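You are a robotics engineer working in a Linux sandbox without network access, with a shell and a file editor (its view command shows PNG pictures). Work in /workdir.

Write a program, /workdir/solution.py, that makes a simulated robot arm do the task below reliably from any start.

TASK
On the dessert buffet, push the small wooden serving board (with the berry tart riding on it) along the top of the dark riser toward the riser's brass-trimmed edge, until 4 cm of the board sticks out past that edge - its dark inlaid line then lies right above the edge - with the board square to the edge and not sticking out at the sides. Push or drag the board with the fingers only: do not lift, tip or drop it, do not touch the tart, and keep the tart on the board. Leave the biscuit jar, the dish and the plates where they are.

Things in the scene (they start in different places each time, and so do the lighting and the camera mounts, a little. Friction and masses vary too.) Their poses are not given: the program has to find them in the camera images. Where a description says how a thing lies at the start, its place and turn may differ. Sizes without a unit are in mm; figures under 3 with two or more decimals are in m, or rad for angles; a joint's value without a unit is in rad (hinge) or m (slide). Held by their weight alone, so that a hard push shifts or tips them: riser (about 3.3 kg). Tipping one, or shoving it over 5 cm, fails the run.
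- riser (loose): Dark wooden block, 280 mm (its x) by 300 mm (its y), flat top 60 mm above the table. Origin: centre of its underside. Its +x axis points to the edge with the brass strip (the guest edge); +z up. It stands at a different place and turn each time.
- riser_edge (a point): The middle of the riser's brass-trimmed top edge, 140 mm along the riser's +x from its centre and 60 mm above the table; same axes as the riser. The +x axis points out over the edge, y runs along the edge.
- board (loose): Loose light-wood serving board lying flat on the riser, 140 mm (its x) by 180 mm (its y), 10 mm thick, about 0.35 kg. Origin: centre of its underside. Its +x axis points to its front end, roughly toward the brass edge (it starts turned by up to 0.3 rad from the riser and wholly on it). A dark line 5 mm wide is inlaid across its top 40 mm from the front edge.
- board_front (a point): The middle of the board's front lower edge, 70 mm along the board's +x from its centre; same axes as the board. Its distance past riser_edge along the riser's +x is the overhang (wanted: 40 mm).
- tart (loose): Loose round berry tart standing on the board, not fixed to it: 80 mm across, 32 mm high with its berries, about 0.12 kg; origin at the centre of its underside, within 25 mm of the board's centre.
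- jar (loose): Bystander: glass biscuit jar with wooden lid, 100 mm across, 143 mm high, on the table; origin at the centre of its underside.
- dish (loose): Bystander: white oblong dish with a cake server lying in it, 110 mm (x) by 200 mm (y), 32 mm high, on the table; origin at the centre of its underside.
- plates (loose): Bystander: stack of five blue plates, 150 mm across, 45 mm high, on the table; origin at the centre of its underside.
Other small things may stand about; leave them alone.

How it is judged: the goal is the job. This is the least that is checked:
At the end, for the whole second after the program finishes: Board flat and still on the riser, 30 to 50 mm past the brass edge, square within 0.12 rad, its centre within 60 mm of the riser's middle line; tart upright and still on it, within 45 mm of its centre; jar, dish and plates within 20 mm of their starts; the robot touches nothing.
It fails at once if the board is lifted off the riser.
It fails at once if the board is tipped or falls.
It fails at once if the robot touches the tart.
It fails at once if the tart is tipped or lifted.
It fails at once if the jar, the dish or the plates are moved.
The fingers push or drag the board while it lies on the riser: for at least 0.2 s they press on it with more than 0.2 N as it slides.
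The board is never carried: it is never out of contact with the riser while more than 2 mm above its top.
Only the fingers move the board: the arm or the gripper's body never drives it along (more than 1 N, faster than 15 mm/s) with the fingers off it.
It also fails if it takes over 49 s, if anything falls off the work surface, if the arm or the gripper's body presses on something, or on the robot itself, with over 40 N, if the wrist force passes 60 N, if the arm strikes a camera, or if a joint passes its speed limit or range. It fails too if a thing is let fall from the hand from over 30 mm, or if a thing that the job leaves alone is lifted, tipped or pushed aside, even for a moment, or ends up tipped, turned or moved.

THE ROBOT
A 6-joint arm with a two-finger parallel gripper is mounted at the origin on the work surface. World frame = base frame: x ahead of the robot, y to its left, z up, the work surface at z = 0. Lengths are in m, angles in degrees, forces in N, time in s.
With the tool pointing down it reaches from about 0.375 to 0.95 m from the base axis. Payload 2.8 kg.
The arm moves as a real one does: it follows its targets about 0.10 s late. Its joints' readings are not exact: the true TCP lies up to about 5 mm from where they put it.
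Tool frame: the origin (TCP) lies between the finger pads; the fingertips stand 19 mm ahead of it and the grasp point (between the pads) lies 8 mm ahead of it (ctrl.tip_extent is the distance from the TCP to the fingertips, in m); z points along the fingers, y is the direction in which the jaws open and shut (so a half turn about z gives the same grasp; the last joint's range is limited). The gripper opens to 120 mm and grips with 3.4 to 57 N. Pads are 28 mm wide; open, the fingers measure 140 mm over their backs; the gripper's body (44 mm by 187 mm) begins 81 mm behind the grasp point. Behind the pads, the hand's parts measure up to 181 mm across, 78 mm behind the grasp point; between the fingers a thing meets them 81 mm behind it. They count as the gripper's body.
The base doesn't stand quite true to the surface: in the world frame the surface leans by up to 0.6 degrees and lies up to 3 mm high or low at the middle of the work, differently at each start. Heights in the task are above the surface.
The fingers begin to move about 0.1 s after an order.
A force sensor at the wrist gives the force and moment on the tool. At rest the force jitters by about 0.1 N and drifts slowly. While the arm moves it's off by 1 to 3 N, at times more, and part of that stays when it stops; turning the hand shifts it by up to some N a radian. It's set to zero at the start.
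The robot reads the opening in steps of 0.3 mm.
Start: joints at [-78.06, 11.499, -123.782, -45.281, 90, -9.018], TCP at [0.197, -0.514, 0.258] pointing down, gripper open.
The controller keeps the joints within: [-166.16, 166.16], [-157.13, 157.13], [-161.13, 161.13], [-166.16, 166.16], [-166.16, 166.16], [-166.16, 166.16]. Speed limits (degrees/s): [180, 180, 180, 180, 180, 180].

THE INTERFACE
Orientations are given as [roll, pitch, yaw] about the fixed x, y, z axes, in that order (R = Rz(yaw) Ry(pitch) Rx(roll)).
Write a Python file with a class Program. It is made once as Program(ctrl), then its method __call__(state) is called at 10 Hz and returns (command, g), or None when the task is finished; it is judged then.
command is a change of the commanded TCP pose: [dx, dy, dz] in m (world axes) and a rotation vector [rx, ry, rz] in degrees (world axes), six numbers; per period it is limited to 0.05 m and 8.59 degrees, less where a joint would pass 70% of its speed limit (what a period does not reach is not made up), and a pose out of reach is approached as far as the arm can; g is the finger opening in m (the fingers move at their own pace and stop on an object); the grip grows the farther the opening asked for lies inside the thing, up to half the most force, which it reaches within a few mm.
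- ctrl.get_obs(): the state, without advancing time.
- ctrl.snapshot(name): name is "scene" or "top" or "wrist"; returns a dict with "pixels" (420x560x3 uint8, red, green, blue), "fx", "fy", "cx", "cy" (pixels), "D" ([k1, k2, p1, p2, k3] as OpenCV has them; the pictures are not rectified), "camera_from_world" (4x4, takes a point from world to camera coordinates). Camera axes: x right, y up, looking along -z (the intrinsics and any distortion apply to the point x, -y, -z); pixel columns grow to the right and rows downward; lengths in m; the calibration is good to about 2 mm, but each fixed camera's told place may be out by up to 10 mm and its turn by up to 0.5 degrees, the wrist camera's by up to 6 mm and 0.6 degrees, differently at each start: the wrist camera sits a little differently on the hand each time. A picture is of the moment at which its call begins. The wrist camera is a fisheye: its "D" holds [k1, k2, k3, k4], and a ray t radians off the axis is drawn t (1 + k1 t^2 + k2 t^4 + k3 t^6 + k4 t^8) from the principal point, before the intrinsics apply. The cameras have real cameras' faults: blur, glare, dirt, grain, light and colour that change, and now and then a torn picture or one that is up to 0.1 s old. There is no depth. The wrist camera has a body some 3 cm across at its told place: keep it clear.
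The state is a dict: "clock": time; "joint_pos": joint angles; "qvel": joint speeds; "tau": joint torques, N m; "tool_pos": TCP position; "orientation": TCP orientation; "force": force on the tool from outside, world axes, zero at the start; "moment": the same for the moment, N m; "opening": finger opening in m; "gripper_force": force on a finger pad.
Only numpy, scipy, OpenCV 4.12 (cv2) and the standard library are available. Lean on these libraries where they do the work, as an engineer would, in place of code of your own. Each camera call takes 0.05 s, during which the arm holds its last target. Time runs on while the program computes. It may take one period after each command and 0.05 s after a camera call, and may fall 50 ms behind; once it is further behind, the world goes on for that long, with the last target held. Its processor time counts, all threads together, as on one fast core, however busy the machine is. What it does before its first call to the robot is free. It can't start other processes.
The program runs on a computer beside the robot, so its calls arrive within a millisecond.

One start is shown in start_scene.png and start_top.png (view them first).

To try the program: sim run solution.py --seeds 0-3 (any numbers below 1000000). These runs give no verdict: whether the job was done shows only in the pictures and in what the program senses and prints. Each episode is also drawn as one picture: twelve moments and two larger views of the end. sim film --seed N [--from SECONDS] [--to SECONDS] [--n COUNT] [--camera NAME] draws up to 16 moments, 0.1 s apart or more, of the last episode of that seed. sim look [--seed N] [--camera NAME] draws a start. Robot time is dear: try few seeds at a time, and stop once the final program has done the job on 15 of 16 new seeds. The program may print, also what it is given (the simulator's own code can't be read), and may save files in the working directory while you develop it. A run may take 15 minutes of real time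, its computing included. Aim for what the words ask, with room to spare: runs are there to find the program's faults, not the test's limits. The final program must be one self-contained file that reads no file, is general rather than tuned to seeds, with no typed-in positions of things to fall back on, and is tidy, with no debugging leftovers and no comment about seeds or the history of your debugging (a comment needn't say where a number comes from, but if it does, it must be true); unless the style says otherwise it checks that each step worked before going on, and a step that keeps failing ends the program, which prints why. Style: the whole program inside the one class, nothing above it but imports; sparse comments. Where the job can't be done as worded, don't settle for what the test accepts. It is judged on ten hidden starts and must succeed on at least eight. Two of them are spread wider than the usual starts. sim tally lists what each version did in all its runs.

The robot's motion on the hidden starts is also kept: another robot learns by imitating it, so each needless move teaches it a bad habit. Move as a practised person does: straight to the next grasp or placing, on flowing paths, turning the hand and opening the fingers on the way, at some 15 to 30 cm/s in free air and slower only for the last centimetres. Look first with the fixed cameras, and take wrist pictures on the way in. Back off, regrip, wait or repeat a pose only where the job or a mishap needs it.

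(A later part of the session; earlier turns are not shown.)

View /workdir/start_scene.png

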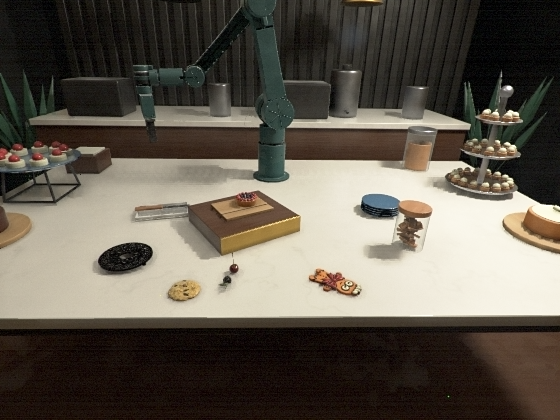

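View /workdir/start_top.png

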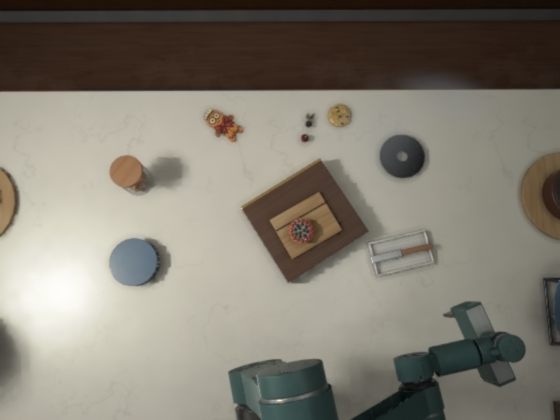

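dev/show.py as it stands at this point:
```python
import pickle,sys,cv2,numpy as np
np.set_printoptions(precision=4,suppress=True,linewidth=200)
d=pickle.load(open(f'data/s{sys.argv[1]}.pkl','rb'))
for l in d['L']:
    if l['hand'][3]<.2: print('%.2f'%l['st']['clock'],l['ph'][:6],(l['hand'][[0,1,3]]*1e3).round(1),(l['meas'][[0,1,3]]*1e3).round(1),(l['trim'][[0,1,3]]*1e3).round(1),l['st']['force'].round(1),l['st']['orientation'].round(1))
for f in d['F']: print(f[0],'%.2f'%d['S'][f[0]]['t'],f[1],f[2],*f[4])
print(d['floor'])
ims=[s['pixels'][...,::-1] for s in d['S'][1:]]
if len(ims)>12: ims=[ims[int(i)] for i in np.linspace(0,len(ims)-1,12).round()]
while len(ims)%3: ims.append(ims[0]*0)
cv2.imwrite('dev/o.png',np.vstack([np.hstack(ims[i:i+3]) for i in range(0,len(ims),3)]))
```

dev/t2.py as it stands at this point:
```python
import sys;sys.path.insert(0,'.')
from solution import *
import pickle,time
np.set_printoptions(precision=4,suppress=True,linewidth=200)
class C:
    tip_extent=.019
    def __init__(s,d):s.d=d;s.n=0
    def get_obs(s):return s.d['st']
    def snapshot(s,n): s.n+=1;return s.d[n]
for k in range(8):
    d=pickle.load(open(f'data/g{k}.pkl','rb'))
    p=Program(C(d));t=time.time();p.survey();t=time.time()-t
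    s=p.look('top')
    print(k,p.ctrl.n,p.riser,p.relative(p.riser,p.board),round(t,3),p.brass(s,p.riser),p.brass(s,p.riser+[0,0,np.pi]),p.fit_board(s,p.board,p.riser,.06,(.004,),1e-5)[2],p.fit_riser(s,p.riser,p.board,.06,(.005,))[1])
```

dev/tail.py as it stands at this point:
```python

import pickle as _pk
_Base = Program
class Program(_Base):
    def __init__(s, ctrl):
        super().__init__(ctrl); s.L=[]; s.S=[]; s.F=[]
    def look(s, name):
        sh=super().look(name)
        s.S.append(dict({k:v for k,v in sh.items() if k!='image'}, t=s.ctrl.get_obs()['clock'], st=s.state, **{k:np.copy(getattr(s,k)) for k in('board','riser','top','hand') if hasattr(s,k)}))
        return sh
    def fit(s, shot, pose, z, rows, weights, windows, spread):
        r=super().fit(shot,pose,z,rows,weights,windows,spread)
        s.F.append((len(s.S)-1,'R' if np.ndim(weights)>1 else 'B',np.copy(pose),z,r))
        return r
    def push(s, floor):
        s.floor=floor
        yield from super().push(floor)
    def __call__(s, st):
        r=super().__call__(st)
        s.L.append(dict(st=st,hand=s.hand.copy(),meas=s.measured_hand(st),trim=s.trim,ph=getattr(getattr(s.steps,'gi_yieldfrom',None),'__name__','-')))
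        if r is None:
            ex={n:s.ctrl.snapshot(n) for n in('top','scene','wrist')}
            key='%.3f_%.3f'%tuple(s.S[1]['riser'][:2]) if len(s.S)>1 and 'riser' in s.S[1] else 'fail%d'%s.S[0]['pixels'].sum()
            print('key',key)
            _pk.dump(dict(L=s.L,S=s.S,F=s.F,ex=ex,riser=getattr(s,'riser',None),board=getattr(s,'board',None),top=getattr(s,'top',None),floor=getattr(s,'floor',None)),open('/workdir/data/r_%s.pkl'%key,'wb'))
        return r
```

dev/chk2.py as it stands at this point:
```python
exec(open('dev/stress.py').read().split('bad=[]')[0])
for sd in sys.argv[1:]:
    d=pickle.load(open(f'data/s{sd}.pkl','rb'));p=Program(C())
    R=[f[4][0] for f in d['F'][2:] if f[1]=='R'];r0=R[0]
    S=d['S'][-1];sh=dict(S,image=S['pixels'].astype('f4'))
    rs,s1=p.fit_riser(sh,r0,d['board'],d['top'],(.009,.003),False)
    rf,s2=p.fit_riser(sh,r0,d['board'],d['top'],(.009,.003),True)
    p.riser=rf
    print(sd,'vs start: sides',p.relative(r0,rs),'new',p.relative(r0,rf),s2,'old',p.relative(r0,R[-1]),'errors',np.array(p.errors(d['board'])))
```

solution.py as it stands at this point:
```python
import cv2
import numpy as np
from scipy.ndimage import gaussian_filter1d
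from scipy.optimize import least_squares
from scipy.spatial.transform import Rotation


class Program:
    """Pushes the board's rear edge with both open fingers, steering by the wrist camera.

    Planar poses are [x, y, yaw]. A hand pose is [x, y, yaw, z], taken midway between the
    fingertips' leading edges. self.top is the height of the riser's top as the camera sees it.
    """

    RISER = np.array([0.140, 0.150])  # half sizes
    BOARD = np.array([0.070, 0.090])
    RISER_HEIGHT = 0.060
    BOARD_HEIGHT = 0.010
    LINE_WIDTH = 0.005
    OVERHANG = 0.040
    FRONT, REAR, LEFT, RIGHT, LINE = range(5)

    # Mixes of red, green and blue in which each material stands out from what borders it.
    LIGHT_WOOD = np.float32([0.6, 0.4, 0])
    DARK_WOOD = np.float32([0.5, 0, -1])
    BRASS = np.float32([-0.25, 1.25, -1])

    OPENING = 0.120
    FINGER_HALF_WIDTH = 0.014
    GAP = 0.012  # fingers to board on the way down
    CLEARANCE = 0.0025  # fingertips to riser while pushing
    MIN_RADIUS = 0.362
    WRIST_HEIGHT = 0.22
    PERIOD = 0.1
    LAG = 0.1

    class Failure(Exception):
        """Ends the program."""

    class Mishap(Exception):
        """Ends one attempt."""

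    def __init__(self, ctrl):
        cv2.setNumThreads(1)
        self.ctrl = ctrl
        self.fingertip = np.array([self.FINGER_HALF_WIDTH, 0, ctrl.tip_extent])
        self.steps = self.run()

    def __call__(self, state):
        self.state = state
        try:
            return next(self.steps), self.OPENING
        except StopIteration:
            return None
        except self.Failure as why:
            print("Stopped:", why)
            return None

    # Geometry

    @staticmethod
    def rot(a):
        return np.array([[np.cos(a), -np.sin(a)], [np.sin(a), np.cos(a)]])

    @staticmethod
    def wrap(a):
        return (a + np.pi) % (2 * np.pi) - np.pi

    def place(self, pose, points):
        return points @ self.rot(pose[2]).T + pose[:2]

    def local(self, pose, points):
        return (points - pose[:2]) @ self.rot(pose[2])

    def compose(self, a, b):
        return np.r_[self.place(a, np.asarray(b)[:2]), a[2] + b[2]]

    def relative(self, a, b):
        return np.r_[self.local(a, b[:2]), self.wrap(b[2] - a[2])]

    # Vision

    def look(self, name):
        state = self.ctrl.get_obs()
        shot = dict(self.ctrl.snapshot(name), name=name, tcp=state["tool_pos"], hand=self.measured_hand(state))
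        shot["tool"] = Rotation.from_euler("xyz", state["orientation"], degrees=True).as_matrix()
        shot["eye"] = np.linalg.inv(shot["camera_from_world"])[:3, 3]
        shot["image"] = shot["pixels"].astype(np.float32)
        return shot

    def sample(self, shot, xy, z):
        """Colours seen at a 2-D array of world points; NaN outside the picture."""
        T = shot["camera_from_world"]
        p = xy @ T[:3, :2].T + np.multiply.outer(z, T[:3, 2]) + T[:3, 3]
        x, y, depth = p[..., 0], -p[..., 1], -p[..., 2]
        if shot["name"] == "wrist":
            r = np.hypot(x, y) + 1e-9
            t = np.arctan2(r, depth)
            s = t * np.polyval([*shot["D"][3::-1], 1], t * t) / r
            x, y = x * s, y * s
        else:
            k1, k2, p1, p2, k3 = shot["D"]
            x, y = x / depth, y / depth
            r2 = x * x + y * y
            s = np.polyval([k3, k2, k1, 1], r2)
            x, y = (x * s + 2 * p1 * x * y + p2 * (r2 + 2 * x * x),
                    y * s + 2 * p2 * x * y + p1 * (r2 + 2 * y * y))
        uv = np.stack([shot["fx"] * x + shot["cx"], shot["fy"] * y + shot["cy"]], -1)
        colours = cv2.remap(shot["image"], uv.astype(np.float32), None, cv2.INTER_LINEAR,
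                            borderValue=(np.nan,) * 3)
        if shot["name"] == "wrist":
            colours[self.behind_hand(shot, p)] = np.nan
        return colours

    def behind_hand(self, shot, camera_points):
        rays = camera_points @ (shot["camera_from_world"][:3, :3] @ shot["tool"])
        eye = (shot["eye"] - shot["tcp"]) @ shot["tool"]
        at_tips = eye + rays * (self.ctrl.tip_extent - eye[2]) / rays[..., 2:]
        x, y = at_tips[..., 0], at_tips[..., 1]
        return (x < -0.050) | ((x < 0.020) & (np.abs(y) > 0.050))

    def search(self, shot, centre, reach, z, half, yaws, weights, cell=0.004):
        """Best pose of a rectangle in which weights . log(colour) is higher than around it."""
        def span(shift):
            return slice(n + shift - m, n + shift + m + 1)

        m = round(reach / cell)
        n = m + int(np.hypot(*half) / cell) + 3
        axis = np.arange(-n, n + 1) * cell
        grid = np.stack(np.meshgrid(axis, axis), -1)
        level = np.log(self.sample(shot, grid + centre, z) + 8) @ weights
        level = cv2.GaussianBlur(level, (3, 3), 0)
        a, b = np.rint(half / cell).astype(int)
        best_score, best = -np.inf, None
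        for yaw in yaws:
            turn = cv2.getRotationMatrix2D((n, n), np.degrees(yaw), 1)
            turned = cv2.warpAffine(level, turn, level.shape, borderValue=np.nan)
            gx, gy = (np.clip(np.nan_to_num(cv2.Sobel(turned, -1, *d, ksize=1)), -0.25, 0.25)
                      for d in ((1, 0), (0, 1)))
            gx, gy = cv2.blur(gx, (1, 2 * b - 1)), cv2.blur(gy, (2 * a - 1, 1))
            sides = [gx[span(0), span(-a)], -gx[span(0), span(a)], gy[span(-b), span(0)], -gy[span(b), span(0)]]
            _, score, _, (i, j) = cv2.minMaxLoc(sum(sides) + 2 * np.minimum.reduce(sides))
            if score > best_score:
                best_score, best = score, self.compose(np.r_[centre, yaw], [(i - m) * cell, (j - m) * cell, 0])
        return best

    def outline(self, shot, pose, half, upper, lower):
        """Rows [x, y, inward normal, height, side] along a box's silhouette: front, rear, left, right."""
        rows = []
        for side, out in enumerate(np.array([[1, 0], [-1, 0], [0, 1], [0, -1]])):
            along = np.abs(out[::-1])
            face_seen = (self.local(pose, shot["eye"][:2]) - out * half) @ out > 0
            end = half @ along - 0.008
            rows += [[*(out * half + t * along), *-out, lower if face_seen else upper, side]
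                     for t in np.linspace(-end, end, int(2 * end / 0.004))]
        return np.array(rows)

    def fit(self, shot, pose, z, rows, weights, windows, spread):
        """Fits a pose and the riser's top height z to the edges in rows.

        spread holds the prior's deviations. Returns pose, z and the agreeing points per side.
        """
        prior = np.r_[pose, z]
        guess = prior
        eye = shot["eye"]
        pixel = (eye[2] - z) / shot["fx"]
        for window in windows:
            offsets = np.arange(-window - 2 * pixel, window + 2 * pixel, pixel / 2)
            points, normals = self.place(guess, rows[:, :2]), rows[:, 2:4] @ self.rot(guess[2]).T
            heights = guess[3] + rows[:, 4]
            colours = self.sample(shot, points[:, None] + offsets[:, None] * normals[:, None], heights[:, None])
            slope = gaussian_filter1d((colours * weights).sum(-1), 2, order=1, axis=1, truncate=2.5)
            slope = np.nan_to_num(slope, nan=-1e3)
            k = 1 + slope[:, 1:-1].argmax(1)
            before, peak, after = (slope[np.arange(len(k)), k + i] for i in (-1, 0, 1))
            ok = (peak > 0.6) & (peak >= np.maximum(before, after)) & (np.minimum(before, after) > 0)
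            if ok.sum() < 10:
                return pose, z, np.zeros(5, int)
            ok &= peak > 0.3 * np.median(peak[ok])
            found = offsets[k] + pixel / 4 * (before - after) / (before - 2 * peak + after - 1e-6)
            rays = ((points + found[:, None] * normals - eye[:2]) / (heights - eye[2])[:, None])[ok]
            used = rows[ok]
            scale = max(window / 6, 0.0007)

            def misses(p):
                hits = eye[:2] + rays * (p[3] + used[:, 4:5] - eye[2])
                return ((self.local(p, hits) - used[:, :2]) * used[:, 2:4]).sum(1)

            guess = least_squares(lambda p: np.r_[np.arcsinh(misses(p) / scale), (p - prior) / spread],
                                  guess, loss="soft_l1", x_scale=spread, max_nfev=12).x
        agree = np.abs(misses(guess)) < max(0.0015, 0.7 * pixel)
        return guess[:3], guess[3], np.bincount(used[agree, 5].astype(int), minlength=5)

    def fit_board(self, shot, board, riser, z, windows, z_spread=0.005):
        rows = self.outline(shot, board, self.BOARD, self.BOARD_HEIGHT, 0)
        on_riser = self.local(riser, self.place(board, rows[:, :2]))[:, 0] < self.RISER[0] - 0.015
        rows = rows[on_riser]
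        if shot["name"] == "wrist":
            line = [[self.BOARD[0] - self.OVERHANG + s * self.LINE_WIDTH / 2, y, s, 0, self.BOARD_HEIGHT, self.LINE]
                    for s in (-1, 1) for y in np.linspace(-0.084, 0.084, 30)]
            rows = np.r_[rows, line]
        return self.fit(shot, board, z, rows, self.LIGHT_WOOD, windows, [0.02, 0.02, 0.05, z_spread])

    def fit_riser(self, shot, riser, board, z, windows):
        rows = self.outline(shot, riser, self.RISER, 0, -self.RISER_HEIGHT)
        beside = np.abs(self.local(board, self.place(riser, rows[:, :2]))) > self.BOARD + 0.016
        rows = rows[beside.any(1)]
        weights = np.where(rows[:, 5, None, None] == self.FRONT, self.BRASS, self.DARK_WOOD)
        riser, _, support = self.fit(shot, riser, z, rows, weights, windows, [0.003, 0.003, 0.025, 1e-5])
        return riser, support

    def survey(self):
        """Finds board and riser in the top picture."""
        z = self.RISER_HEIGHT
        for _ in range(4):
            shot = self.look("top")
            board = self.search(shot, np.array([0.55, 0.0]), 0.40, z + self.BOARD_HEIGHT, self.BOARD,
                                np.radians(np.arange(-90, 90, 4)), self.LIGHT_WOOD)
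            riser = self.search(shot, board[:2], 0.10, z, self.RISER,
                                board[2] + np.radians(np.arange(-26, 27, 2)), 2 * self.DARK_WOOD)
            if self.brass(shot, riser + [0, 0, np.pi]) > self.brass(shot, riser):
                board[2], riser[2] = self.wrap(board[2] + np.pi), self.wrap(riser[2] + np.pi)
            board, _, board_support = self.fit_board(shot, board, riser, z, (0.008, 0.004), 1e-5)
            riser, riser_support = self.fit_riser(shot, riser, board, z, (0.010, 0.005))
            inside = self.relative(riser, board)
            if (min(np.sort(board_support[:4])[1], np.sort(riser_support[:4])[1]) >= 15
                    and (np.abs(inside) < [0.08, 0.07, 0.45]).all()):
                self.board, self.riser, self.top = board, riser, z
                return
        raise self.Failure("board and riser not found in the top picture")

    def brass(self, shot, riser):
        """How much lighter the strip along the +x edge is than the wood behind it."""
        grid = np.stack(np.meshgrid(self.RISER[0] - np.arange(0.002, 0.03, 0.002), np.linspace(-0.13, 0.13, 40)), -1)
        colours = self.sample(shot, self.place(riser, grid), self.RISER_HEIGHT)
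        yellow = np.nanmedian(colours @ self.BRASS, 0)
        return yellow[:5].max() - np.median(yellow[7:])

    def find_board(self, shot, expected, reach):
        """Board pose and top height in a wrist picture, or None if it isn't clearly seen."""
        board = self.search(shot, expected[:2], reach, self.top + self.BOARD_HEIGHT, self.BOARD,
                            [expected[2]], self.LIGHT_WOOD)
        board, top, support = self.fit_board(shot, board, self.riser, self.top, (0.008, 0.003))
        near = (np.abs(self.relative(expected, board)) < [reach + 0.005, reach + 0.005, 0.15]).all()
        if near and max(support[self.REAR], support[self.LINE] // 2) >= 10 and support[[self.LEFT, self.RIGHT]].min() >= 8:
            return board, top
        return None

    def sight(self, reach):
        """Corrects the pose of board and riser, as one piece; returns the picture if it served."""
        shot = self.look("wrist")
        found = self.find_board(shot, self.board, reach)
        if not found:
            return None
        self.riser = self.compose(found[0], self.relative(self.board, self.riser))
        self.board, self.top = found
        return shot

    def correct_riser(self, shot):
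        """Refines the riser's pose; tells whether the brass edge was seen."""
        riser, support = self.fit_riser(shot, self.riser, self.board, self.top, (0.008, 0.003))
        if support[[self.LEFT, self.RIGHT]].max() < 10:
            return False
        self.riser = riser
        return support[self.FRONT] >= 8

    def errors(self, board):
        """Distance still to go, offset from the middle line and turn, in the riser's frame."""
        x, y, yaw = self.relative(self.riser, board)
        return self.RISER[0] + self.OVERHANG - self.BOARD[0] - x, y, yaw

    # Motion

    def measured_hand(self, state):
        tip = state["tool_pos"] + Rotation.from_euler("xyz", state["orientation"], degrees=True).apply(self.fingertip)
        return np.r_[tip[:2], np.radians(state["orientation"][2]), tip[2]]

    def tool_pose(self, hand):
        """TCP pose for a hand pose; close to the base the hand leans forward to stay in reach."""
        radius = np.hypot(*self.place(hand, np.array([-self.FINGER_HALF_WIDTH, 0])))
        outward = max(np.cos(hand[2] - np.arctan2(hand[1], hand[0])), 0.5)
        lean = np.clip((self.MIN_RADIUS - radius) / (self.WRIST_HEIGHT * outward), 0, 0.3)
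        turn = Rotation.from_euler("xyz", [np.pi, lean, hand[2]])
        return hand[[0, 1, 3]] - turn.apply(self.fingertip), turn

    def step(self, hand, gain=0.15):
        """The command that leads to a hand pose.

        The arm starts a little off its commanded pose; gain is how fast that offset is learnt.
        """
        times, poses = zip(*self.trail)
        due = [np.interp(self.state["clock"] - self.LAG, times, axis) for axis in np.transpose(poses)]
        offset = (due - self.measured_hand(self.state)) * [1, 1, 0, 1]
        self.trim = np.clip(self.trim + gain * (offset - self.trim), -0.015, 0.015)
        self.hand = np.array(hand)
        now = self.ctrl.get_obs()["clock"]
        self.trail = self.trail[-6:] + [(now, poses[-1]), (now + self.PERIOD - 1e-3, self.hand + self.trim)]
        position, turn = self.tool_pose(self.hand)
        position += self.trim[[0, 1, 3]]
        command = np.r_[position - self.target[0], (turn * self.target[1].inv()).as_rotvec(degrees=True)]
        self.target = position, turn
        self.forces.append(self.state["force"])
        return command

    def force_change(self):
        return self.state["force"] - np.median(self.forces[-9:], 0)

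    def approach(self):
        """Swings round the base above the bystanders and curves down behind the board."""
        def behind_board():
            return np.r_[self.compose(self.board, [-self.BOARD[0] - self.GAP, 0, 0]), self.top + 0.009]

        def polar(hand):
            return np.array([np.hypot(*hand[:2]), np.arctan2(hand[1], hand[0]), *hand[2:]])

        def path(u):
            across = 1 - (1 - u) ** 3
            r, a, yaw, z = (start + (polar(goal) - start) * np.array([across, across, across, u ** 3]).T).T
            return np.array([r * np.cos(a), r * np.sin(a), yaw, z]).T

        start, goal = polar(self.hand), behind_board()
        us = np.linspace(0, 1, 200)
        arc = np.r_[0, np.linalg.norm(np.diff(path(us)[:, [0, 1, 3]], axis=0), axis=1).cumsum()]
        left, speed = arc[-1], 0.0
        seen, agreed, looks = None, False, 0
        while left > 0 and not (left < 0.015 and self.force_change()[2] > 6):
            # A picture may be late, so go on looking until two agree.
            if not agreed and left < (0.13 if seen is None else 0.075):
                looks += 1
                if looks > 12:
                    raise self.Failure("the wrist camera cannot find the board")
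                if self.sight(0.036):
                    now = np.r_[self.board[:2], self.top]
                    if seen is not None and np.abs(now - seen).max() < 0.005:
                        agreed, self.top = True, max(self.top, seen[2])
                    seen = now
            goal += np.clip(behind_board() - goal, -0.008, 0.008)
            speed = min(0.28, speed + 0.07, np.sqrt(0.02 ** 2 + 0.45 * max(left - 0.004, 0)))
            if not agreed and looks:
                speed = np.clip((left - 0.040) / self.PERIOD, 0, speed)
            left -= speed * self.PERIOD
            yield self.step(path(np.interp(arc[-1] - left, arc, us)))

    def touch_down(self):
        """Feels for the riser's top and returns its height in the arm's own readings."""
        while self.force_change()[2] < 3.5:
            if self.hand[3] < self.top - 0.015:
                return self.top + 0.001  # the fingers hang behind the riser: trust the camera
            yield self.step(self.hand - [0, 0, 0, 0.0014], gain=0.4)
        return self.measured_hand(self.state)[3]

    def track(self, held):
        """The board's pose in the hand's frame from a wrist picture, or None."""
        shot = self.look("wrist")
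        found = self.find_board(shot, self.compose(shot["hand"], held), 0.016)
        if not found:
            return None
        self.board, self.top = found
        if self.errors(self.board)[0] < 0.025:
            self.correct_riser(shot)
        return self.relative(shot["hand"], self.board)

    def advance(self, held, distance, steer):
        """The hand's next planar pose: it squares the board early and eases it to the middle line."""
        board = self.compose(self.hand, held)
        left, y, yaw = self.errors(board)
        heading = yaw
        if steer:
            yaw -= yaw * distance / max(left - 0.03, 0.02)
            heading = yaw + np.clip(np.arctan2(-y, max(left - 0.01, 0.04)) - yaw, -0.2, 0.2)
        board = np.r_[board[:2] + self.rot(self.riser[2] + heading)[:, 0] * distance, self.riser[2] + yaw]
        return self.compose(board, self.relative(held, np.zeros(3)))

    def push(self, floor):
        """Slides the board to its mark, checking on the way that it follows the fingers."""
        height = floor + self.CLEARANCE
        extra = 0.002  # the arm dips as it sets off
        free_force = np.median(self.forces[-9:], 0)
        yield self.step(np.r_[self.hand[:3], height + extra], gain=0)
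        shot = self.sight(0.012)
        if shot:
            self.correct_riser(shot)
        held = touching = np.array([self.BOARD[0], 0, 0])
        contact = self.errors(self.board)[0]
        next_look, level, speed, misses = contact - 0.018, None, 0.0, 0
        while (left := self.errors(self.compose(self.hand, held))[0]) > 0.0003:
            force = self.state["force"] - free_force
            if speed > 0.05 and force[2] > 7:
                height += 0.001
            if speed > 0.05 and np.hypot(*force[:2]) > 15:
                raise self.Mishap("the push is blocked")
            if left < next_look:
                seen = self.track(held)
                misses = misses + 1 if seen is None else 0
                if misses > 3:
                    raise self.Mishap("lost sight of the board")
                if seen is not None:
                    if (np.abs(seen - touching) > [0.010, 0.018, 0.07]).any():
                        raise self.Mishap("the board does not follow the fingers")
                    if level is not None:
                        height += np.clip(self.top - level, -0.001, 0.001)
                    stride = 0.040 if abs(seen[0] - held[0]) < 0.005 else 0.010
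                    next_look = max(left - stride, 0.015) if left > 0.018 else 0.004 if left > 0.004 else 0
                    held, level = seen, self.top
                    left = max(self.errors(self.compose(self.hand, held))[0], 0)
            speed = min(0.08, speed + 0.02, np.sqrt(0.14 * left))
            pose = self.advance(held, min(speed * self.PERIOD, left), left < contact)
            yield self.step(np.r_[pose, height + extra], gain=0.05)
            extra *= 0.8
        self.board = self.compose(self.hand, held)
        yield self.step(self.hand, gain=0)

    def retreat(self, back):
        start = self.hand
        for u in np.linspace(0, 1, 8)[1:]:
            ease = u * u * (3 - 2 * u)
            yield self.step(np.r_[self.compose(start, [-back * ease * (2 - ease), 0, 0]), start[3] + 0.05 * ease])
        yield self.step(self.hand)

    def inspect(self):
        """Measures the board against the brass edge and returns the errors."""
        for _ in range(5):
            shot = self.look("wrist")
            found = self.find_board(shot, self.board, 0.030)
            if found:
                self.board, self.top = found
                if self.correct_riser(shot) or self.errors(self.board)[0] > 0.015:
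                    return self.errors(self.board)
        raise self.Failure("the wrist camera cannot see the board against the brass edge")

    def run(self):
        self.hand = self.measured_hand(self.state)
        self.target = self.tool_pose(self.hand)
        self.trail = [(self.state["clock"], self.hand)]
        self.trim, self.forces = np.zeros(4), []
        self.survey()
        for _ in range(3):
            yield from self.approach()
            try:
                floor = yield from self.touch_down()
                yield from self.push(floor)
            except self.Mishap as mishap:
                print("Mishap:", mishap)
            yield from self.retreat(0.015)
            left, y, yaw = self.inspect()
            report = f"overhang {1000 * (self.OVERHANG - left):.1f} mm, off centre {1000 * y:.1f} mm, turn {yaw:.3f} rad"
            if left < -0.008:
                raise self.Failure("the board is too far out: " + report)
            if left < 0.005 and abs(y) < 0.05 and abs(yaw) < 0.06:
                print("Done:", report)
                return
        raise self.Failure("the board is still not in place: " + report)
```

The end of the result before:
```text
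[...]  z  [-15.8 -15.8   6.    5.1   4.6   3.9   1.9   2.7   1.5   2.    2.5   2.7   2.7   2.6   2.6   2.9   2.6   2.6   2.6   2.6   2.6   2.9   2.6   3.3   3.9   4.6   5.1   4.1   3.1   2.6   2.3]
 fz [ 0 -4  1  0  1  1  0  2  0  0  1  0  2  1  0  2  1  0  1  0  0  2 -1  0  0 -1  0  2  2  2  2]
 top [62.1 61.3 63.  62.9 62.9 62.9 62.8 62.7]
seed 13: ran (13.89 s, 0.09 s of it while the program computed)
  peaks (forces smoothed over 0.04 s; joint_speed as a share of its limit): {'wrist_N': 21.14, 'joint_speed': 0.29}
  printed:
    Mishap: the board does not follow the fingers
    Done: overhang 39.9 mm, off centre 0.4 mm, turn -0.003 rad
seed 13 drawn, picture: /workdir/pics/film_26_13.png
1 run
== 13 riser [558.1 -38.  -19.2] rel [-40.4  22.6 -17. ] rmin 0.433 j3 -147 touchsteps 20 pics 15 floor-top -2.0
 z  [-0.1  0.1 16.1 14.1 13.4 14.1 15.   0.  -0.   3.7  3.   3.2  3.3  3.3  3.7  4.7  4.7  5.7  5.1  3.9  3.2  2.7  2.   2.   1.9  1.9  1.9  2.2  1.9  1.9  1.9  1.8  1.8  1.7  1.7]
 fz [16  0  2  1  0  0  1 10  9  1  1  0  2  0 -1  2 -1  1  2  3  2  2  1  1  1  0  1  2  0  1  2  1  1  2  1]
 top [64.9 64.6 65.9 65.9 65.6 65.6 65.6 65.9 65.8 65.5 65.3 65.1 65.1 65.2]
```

```bash
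cd /workdir; python3 dev/show.py 15 | grep -E ' [BR] \['; python3 dev/chk2.py 15 13 14
```

View /workdir/dev/o.png

```text
0 0.05 B [ 0.4456 -0.0083 -0.733 ] [ 0.4443 -0.0092 -0.7282] 0.06000016548666195 [40 40 31 31  0]
0 0.05 R [ 0.468  -0.0048 -0.6283] [ 0.4685 -0.0058 -0.6366] 0.059999661712830964 [ 8 70 66 66  0]
1 2.78 B [ 0.4496 -0.0033 -0.7282] [ 0.4498 -0.0069 -0.7332] 0.06209839956380367 [ 0 40 30 26 34]
2 3.03 B [ 0.4498 -0.0069 -0.7332] [ 0.4497 -0.008  -0.7344] 0.061285494044123846 [ 0 40 20 18  0]
3 5.78 B [ 0.4471 -0.011  -0.7344] [ 0.4503 -0.0093 -0.7351] 0.06295844880752122 [ 0 40 11  9  0]
3 5.78 R [ 0.4746 -0.006  -0.6435] [ 0.4753 -0.0041 -0.6373] 0.06295843568735159 [ 0 44  0 22  0]
4 7.13 B [ 0.4659 -0.0186 -0.7174] [ 0.4666 -0.0183 -0.7204] 0.06293193064584923 [ 0 23 28 25 49]
5 7.78 B [ 0.5085 -0.0352 -0.6698] [ 0.509  -0.041  -0.6699] 0.06290721450499272 [ 0 23 28 25 49]
6 8.43 B [ 0.5453 -0.0592 -0.6403] [ 0.548  -0.062  -0.6413] 0.06287370361466216 [ 0 23 24 24 48]
6 8.43 R [ 0.4753 -0.0041 -0.6373] [ 0.4719 -0.0021 -0.6207] 0.0628736979153547 [14  0  0 26  0]
7 8.68 B [ 0.5541 -0.066  -0.6367] [ 0.5542 -0.0661 -0.6355] 0.06281623514366365 [ 0 23 20 20 50]
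7 8.68 R [ 0.4719 -0.0021 -0.6207] [ 0.4716 -0.0021 -0.6182] 0.06281624176475806 [14  0  0 24  0]
8 9.83 B [ 0.5591 -0.0688 -0.6314] [ 0.5584 -0.0688 -0.6305] 0.0626578303503493 [ 0 40 19 19 50]
8 9.83 R [ 0.4716 -0.0021 -0.6182] [ 0.4756 -0.0024 -0.6462] 0.06265824129617172 [17  0 20 30  0]
Traceback (most recent call last):
  File "/workdir/dev/chk2.py", line 6, in <module>
    rs,s1=p.fit_riser(sh,r0,d['board'],d['top'],(.009,.003),False)
          ~~~~~~~~~~~^^^^^^^^^^^^^^^^^^^^^^^^^^^^^^^^^^^^^^^^^^^^^
TypeError: Program.fit_riser() takes 6 positional arguments but 7 were given
```

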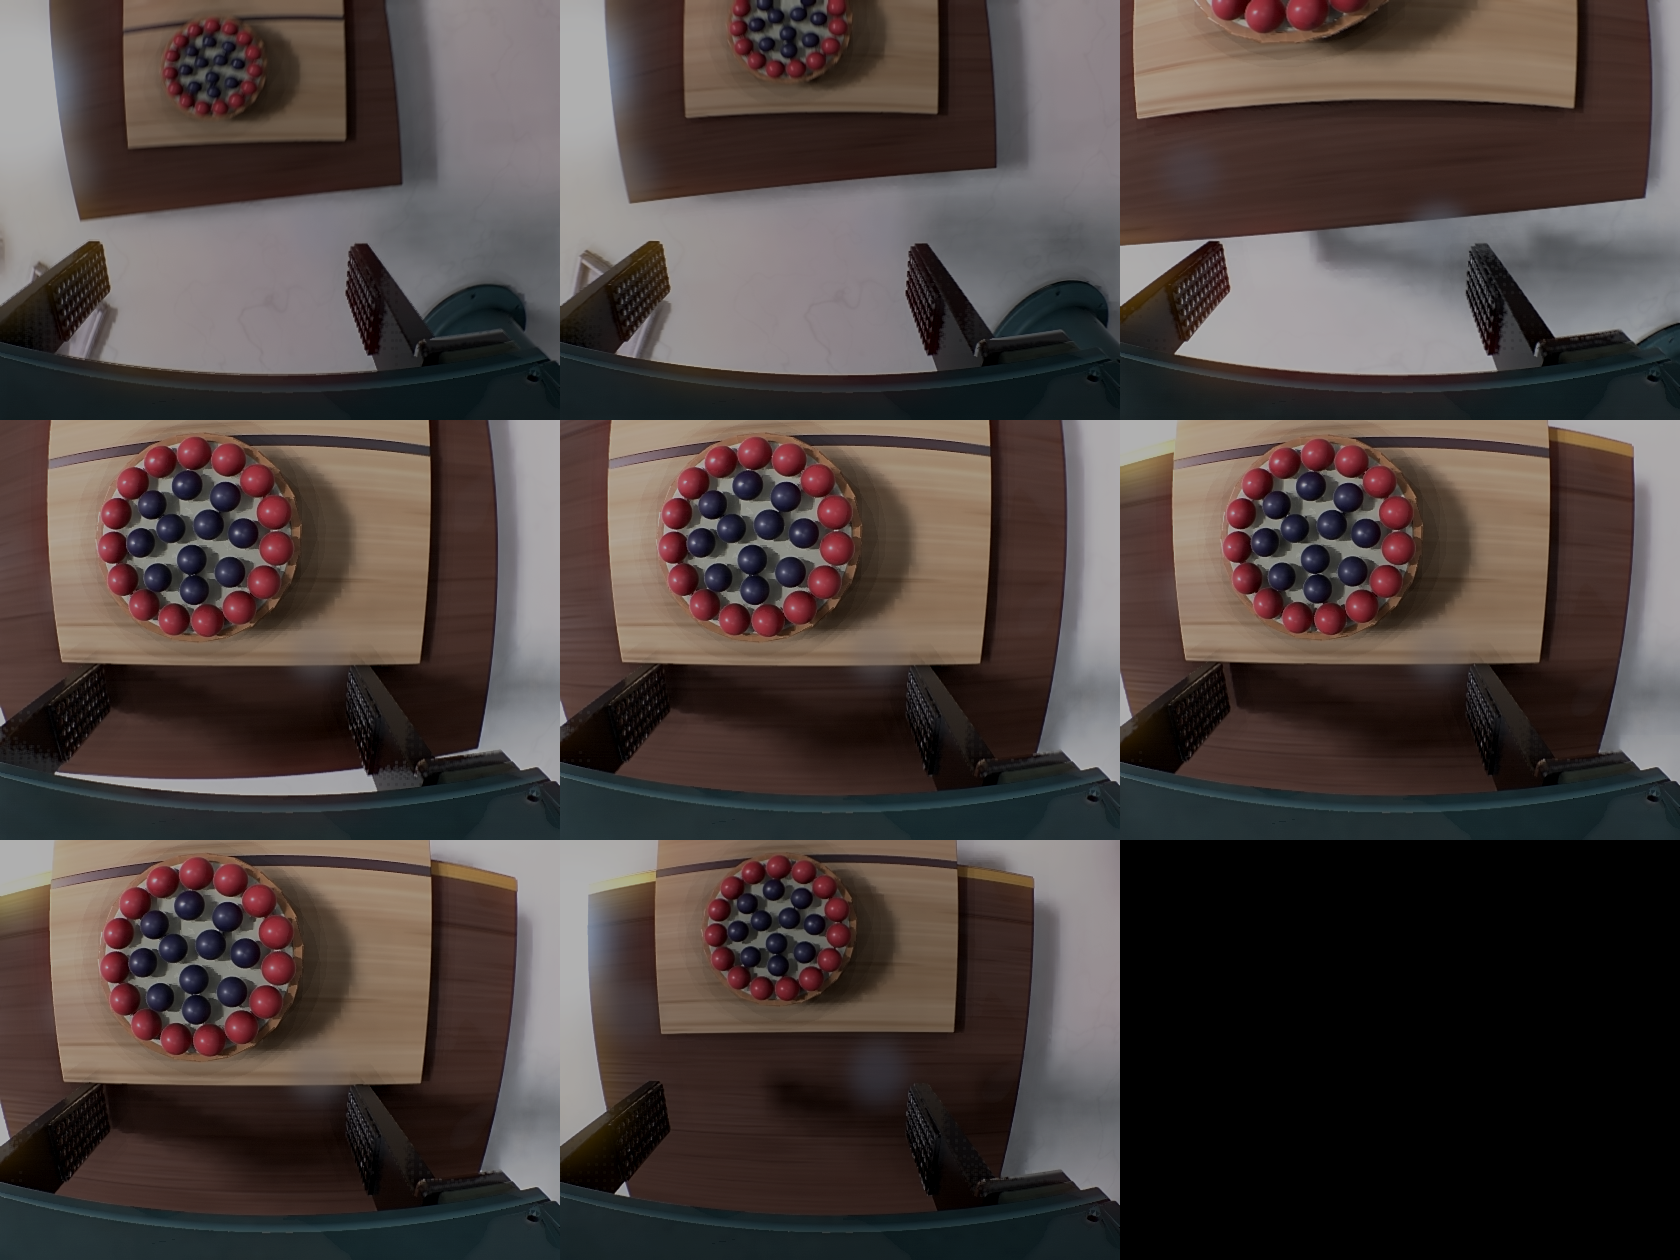

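```bash
cd /workdir; python3 - <<'E'
s=open('solution.py').read()
def rep(a,b):
    global s
    assert s.count(a)==1,a
    s=s.replace(a,b)
def between(a,b,new):
    global s
    i=s.index(a);j=s.index(b,i);s=s[:i]+new+s[j:]
between('    def fit_riser(','    def survey(','''    def fit_riser(self, shot, riser, board, z, windows):
        """The wooden edges give the pose; the brass edge, which may glint, only shifts it."""
        rows = self.outline(shot, riser, self.RISER, 0, -self.RISER_HEIGHT)
        beside = np.abs(self.local(board, self.place(riser, rows[:, :2]))) > self.BOARD + 0.016
        rows = rows[beside.any(1)]
        front = rows[:, 5] == self.FRONT
        riser, _, wood = self.fit(shot, riser, z, rows[~front], self.DARK_WOOD, windows, [0.003, 0.003, 0.01, 1e-5])
        riser, _, brass = self.fit(shot, riser, z, rows[front], self.BRASS, windows, [0.002, 0.002, 1e-5, 1e-5])
        return riser, wood + brass

''')
rep('(colours * weights).sum(-1)','colours @ weights')
rep('ok.sum() < 10','ok.sum() < 6')
rep('support[self.FRONT] >= 8','support[self.FRONT] >= 6')
open('solution.py','w').write(s)
E
python3 - <<'E'
s=open('/workdir/dev/tail.py').read()
s=s.replace("s.F.append((len(s.S)-1,'R' if np.ndim(weights)>1 else 'B',np.copy(pose),z,r))","if weights is not s.DARK_WOOD: s.F.append((len(s.S)-1,'R' if weights is s.BRASS else 'B',np.copy(pose),z,r))")
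open('/workdir/dev/tail.py','w').write(s)
E
cat > dev/chk2.py <<'E'
exec(open('dev/stress.py').read().split('bad=[]')[0])
for sd in sys.argv[1:]:
    d=pickle.load(open(f'data/s{sd}.pkl','rb'));p=Program(C())
    R=[f for f in d['F'][2:] if f[1]=='R'];r0=r=R[0][4][0];print(sd,end=' ')
    for f in R[1:]:
        S=d['S'][f[0]];sh=dict(S,image=S['pixels'].astype('f4'));b=[g for g in d['F'] if g[0]==f[0] and g[1]=='B'][0][4]
        r,s2=p.fit_riser(sh,r,b[0],b[1],(.008,.003));print((p.relative(r0,r)*1e3).round(1),s2[:4],end=' | ')
    print()
E
python3 dev/chk2.py 1 2 3 4 10 11 12 13 14 15;python3 dev/t2.py; python3 dev/stress.py
```

```text
1 [1.  0.3 1.4] [15  0  0 26] | [1.1 0.5 0.4] [15  0  0 23] | [ 1.   0.7 -3.7] [19  0 29 29] | 
2 [ 1.3 -0.   2.9] [17  0  0 27] | [ 1.2  0.4 -0.1] [17  0  0 22] | [ 1.  -0.4  3. ] [18  0 28 28] | 
3 [ 1.3  2.1 -2.6] [15  0  0 26] | [ 1.3  2.3 -2.1] [14  0  0 23] | [0.4 1.6 3.2] [19  0 28 30] | 
4 [0.3 0.2 0.8] [17  0  0 27] | [0.4 0.1 1.2] [17  0  0 24] | [0.2 0.1 1.7] [19  0 30 30] | 
10 [0.7 1.7 1.7] [16  0  0 19] | [1.  1.8 1.6] [15  0  0 15] | [ 1.   2.  -1.5] [18  0 29 29] | 
11 [ 2.8  0.7 -4.8] [10  0  0 26] | [ 2.7  0.8 -6.2] [10  0  0 22] | [ 1.  -0.4  2. ] [19  0 28 29] | 
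12 [-0.1  2.1 -1.4] [ 0  0  0 27] | [ 1.1  2.4 -3. ] [ 8  0  0 25] | [0.9 1.7 5. ] [18  0 30 31] | 
13 [0.8 0.4 2.1] [ 0 49 43 35] | [ 0.3  0.2 -1.9] [ 0 40 15  7] | [ 2.9  1.9 -0.6] [13  0  0 26] | [ 3.   2.1 -3.5] [15  0  0 23] | [ 3.   1.4 -1.6] [18  0 29 29] | 
14 [ 0.7  2.8 -1.3] [10  0  0 26] | [ 0.3  3.  -1. ] [12  0  0 23] | [-0.4  2.5  3.7] [18  0 29 29] | 
15 [-1.7  0.9  0.2] [ 8  0  0 26] | [-1.7  0.9  1.5] [ 8  0  0 24] | [-0.6  1.3 -5.1] [18  0 19 30] | 
0 2 [0.5766 0.0534 0.1176] [-0.0382 -0.0028 -0.2048] 0.19 11.045898 -2.289917 [40 40 31 31  0] [69 54 66 66  0]
1 2 [ 0.4629 -0.1054 -0.5752] [-0.0202  0.0106 -0.2691] 0.158 12.141846 1.105957 [40 40 31 31  0] [70 70 66 64  0]
2 2 [ 0.5434 -0.0163  0.6313] [-0.0303 -0.0049 -0.0574] 0.161 10.72876 0.10888672 [40 40 31 31  0] [70 59 66 66  0]
3 2 [ 0.6145  0.0068 -0.6851] [-0.0111  0.0212  0.1404] 0.161 23.627441 0.6447754 [40 40 30 31  0] [70 70 66 65  0]
4 2 [ 0.4643  0.0968 -0.3074] [-0.0398 -0.0052 -0.2719] 0.169 12.929199 -0.19677734 [40 40 31 31  0] [70 60 65 66  0]
5 2 [ 0.5176  0.0093 -0.5937] [-0.0187 -0.0048 -0.1948] 0.153 17.441895 1.5566406 [40 40 31 31  0] [70 70 66 63  0]
6 2 [ 0.5771  0.0602 -0.3793] [-0.0311  0.019   0.1899] 0.152 15.26709 -0.2619629 [40 40 31 31  0] [69 67 66 66  0]
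7 2 [ 0.5501 -0.0077 -0.1737] [-0.0041  0.0072 -0.1017] 0.096 11.537842 0.18408203 [40 40 31 31  0] [70 70 66 66  0]
data/g0.pkl WRONG [ 0.0085 -0.0007  0.0015  0.0001  0.0001  0.0005]
data/g3.pkl fail
data/s11.pkl fail
data/s11.pkl fail
data/s12.pkl WRONG [ 0.0057  0.0028  0.0041  0.0001 -0.0001  0.0006]
data/s13.pkl WRONG [ 0.0066  0.0032 -0.0023  0.0001  0.0002  0.0006]
data/s15.pkl WRONG [0.008  0.005  0.0007 0.0002 0.0004 0.0001]
152 7 [0.0041 0.0018 0.0055 0.0003 0.0005 0.0037]
```

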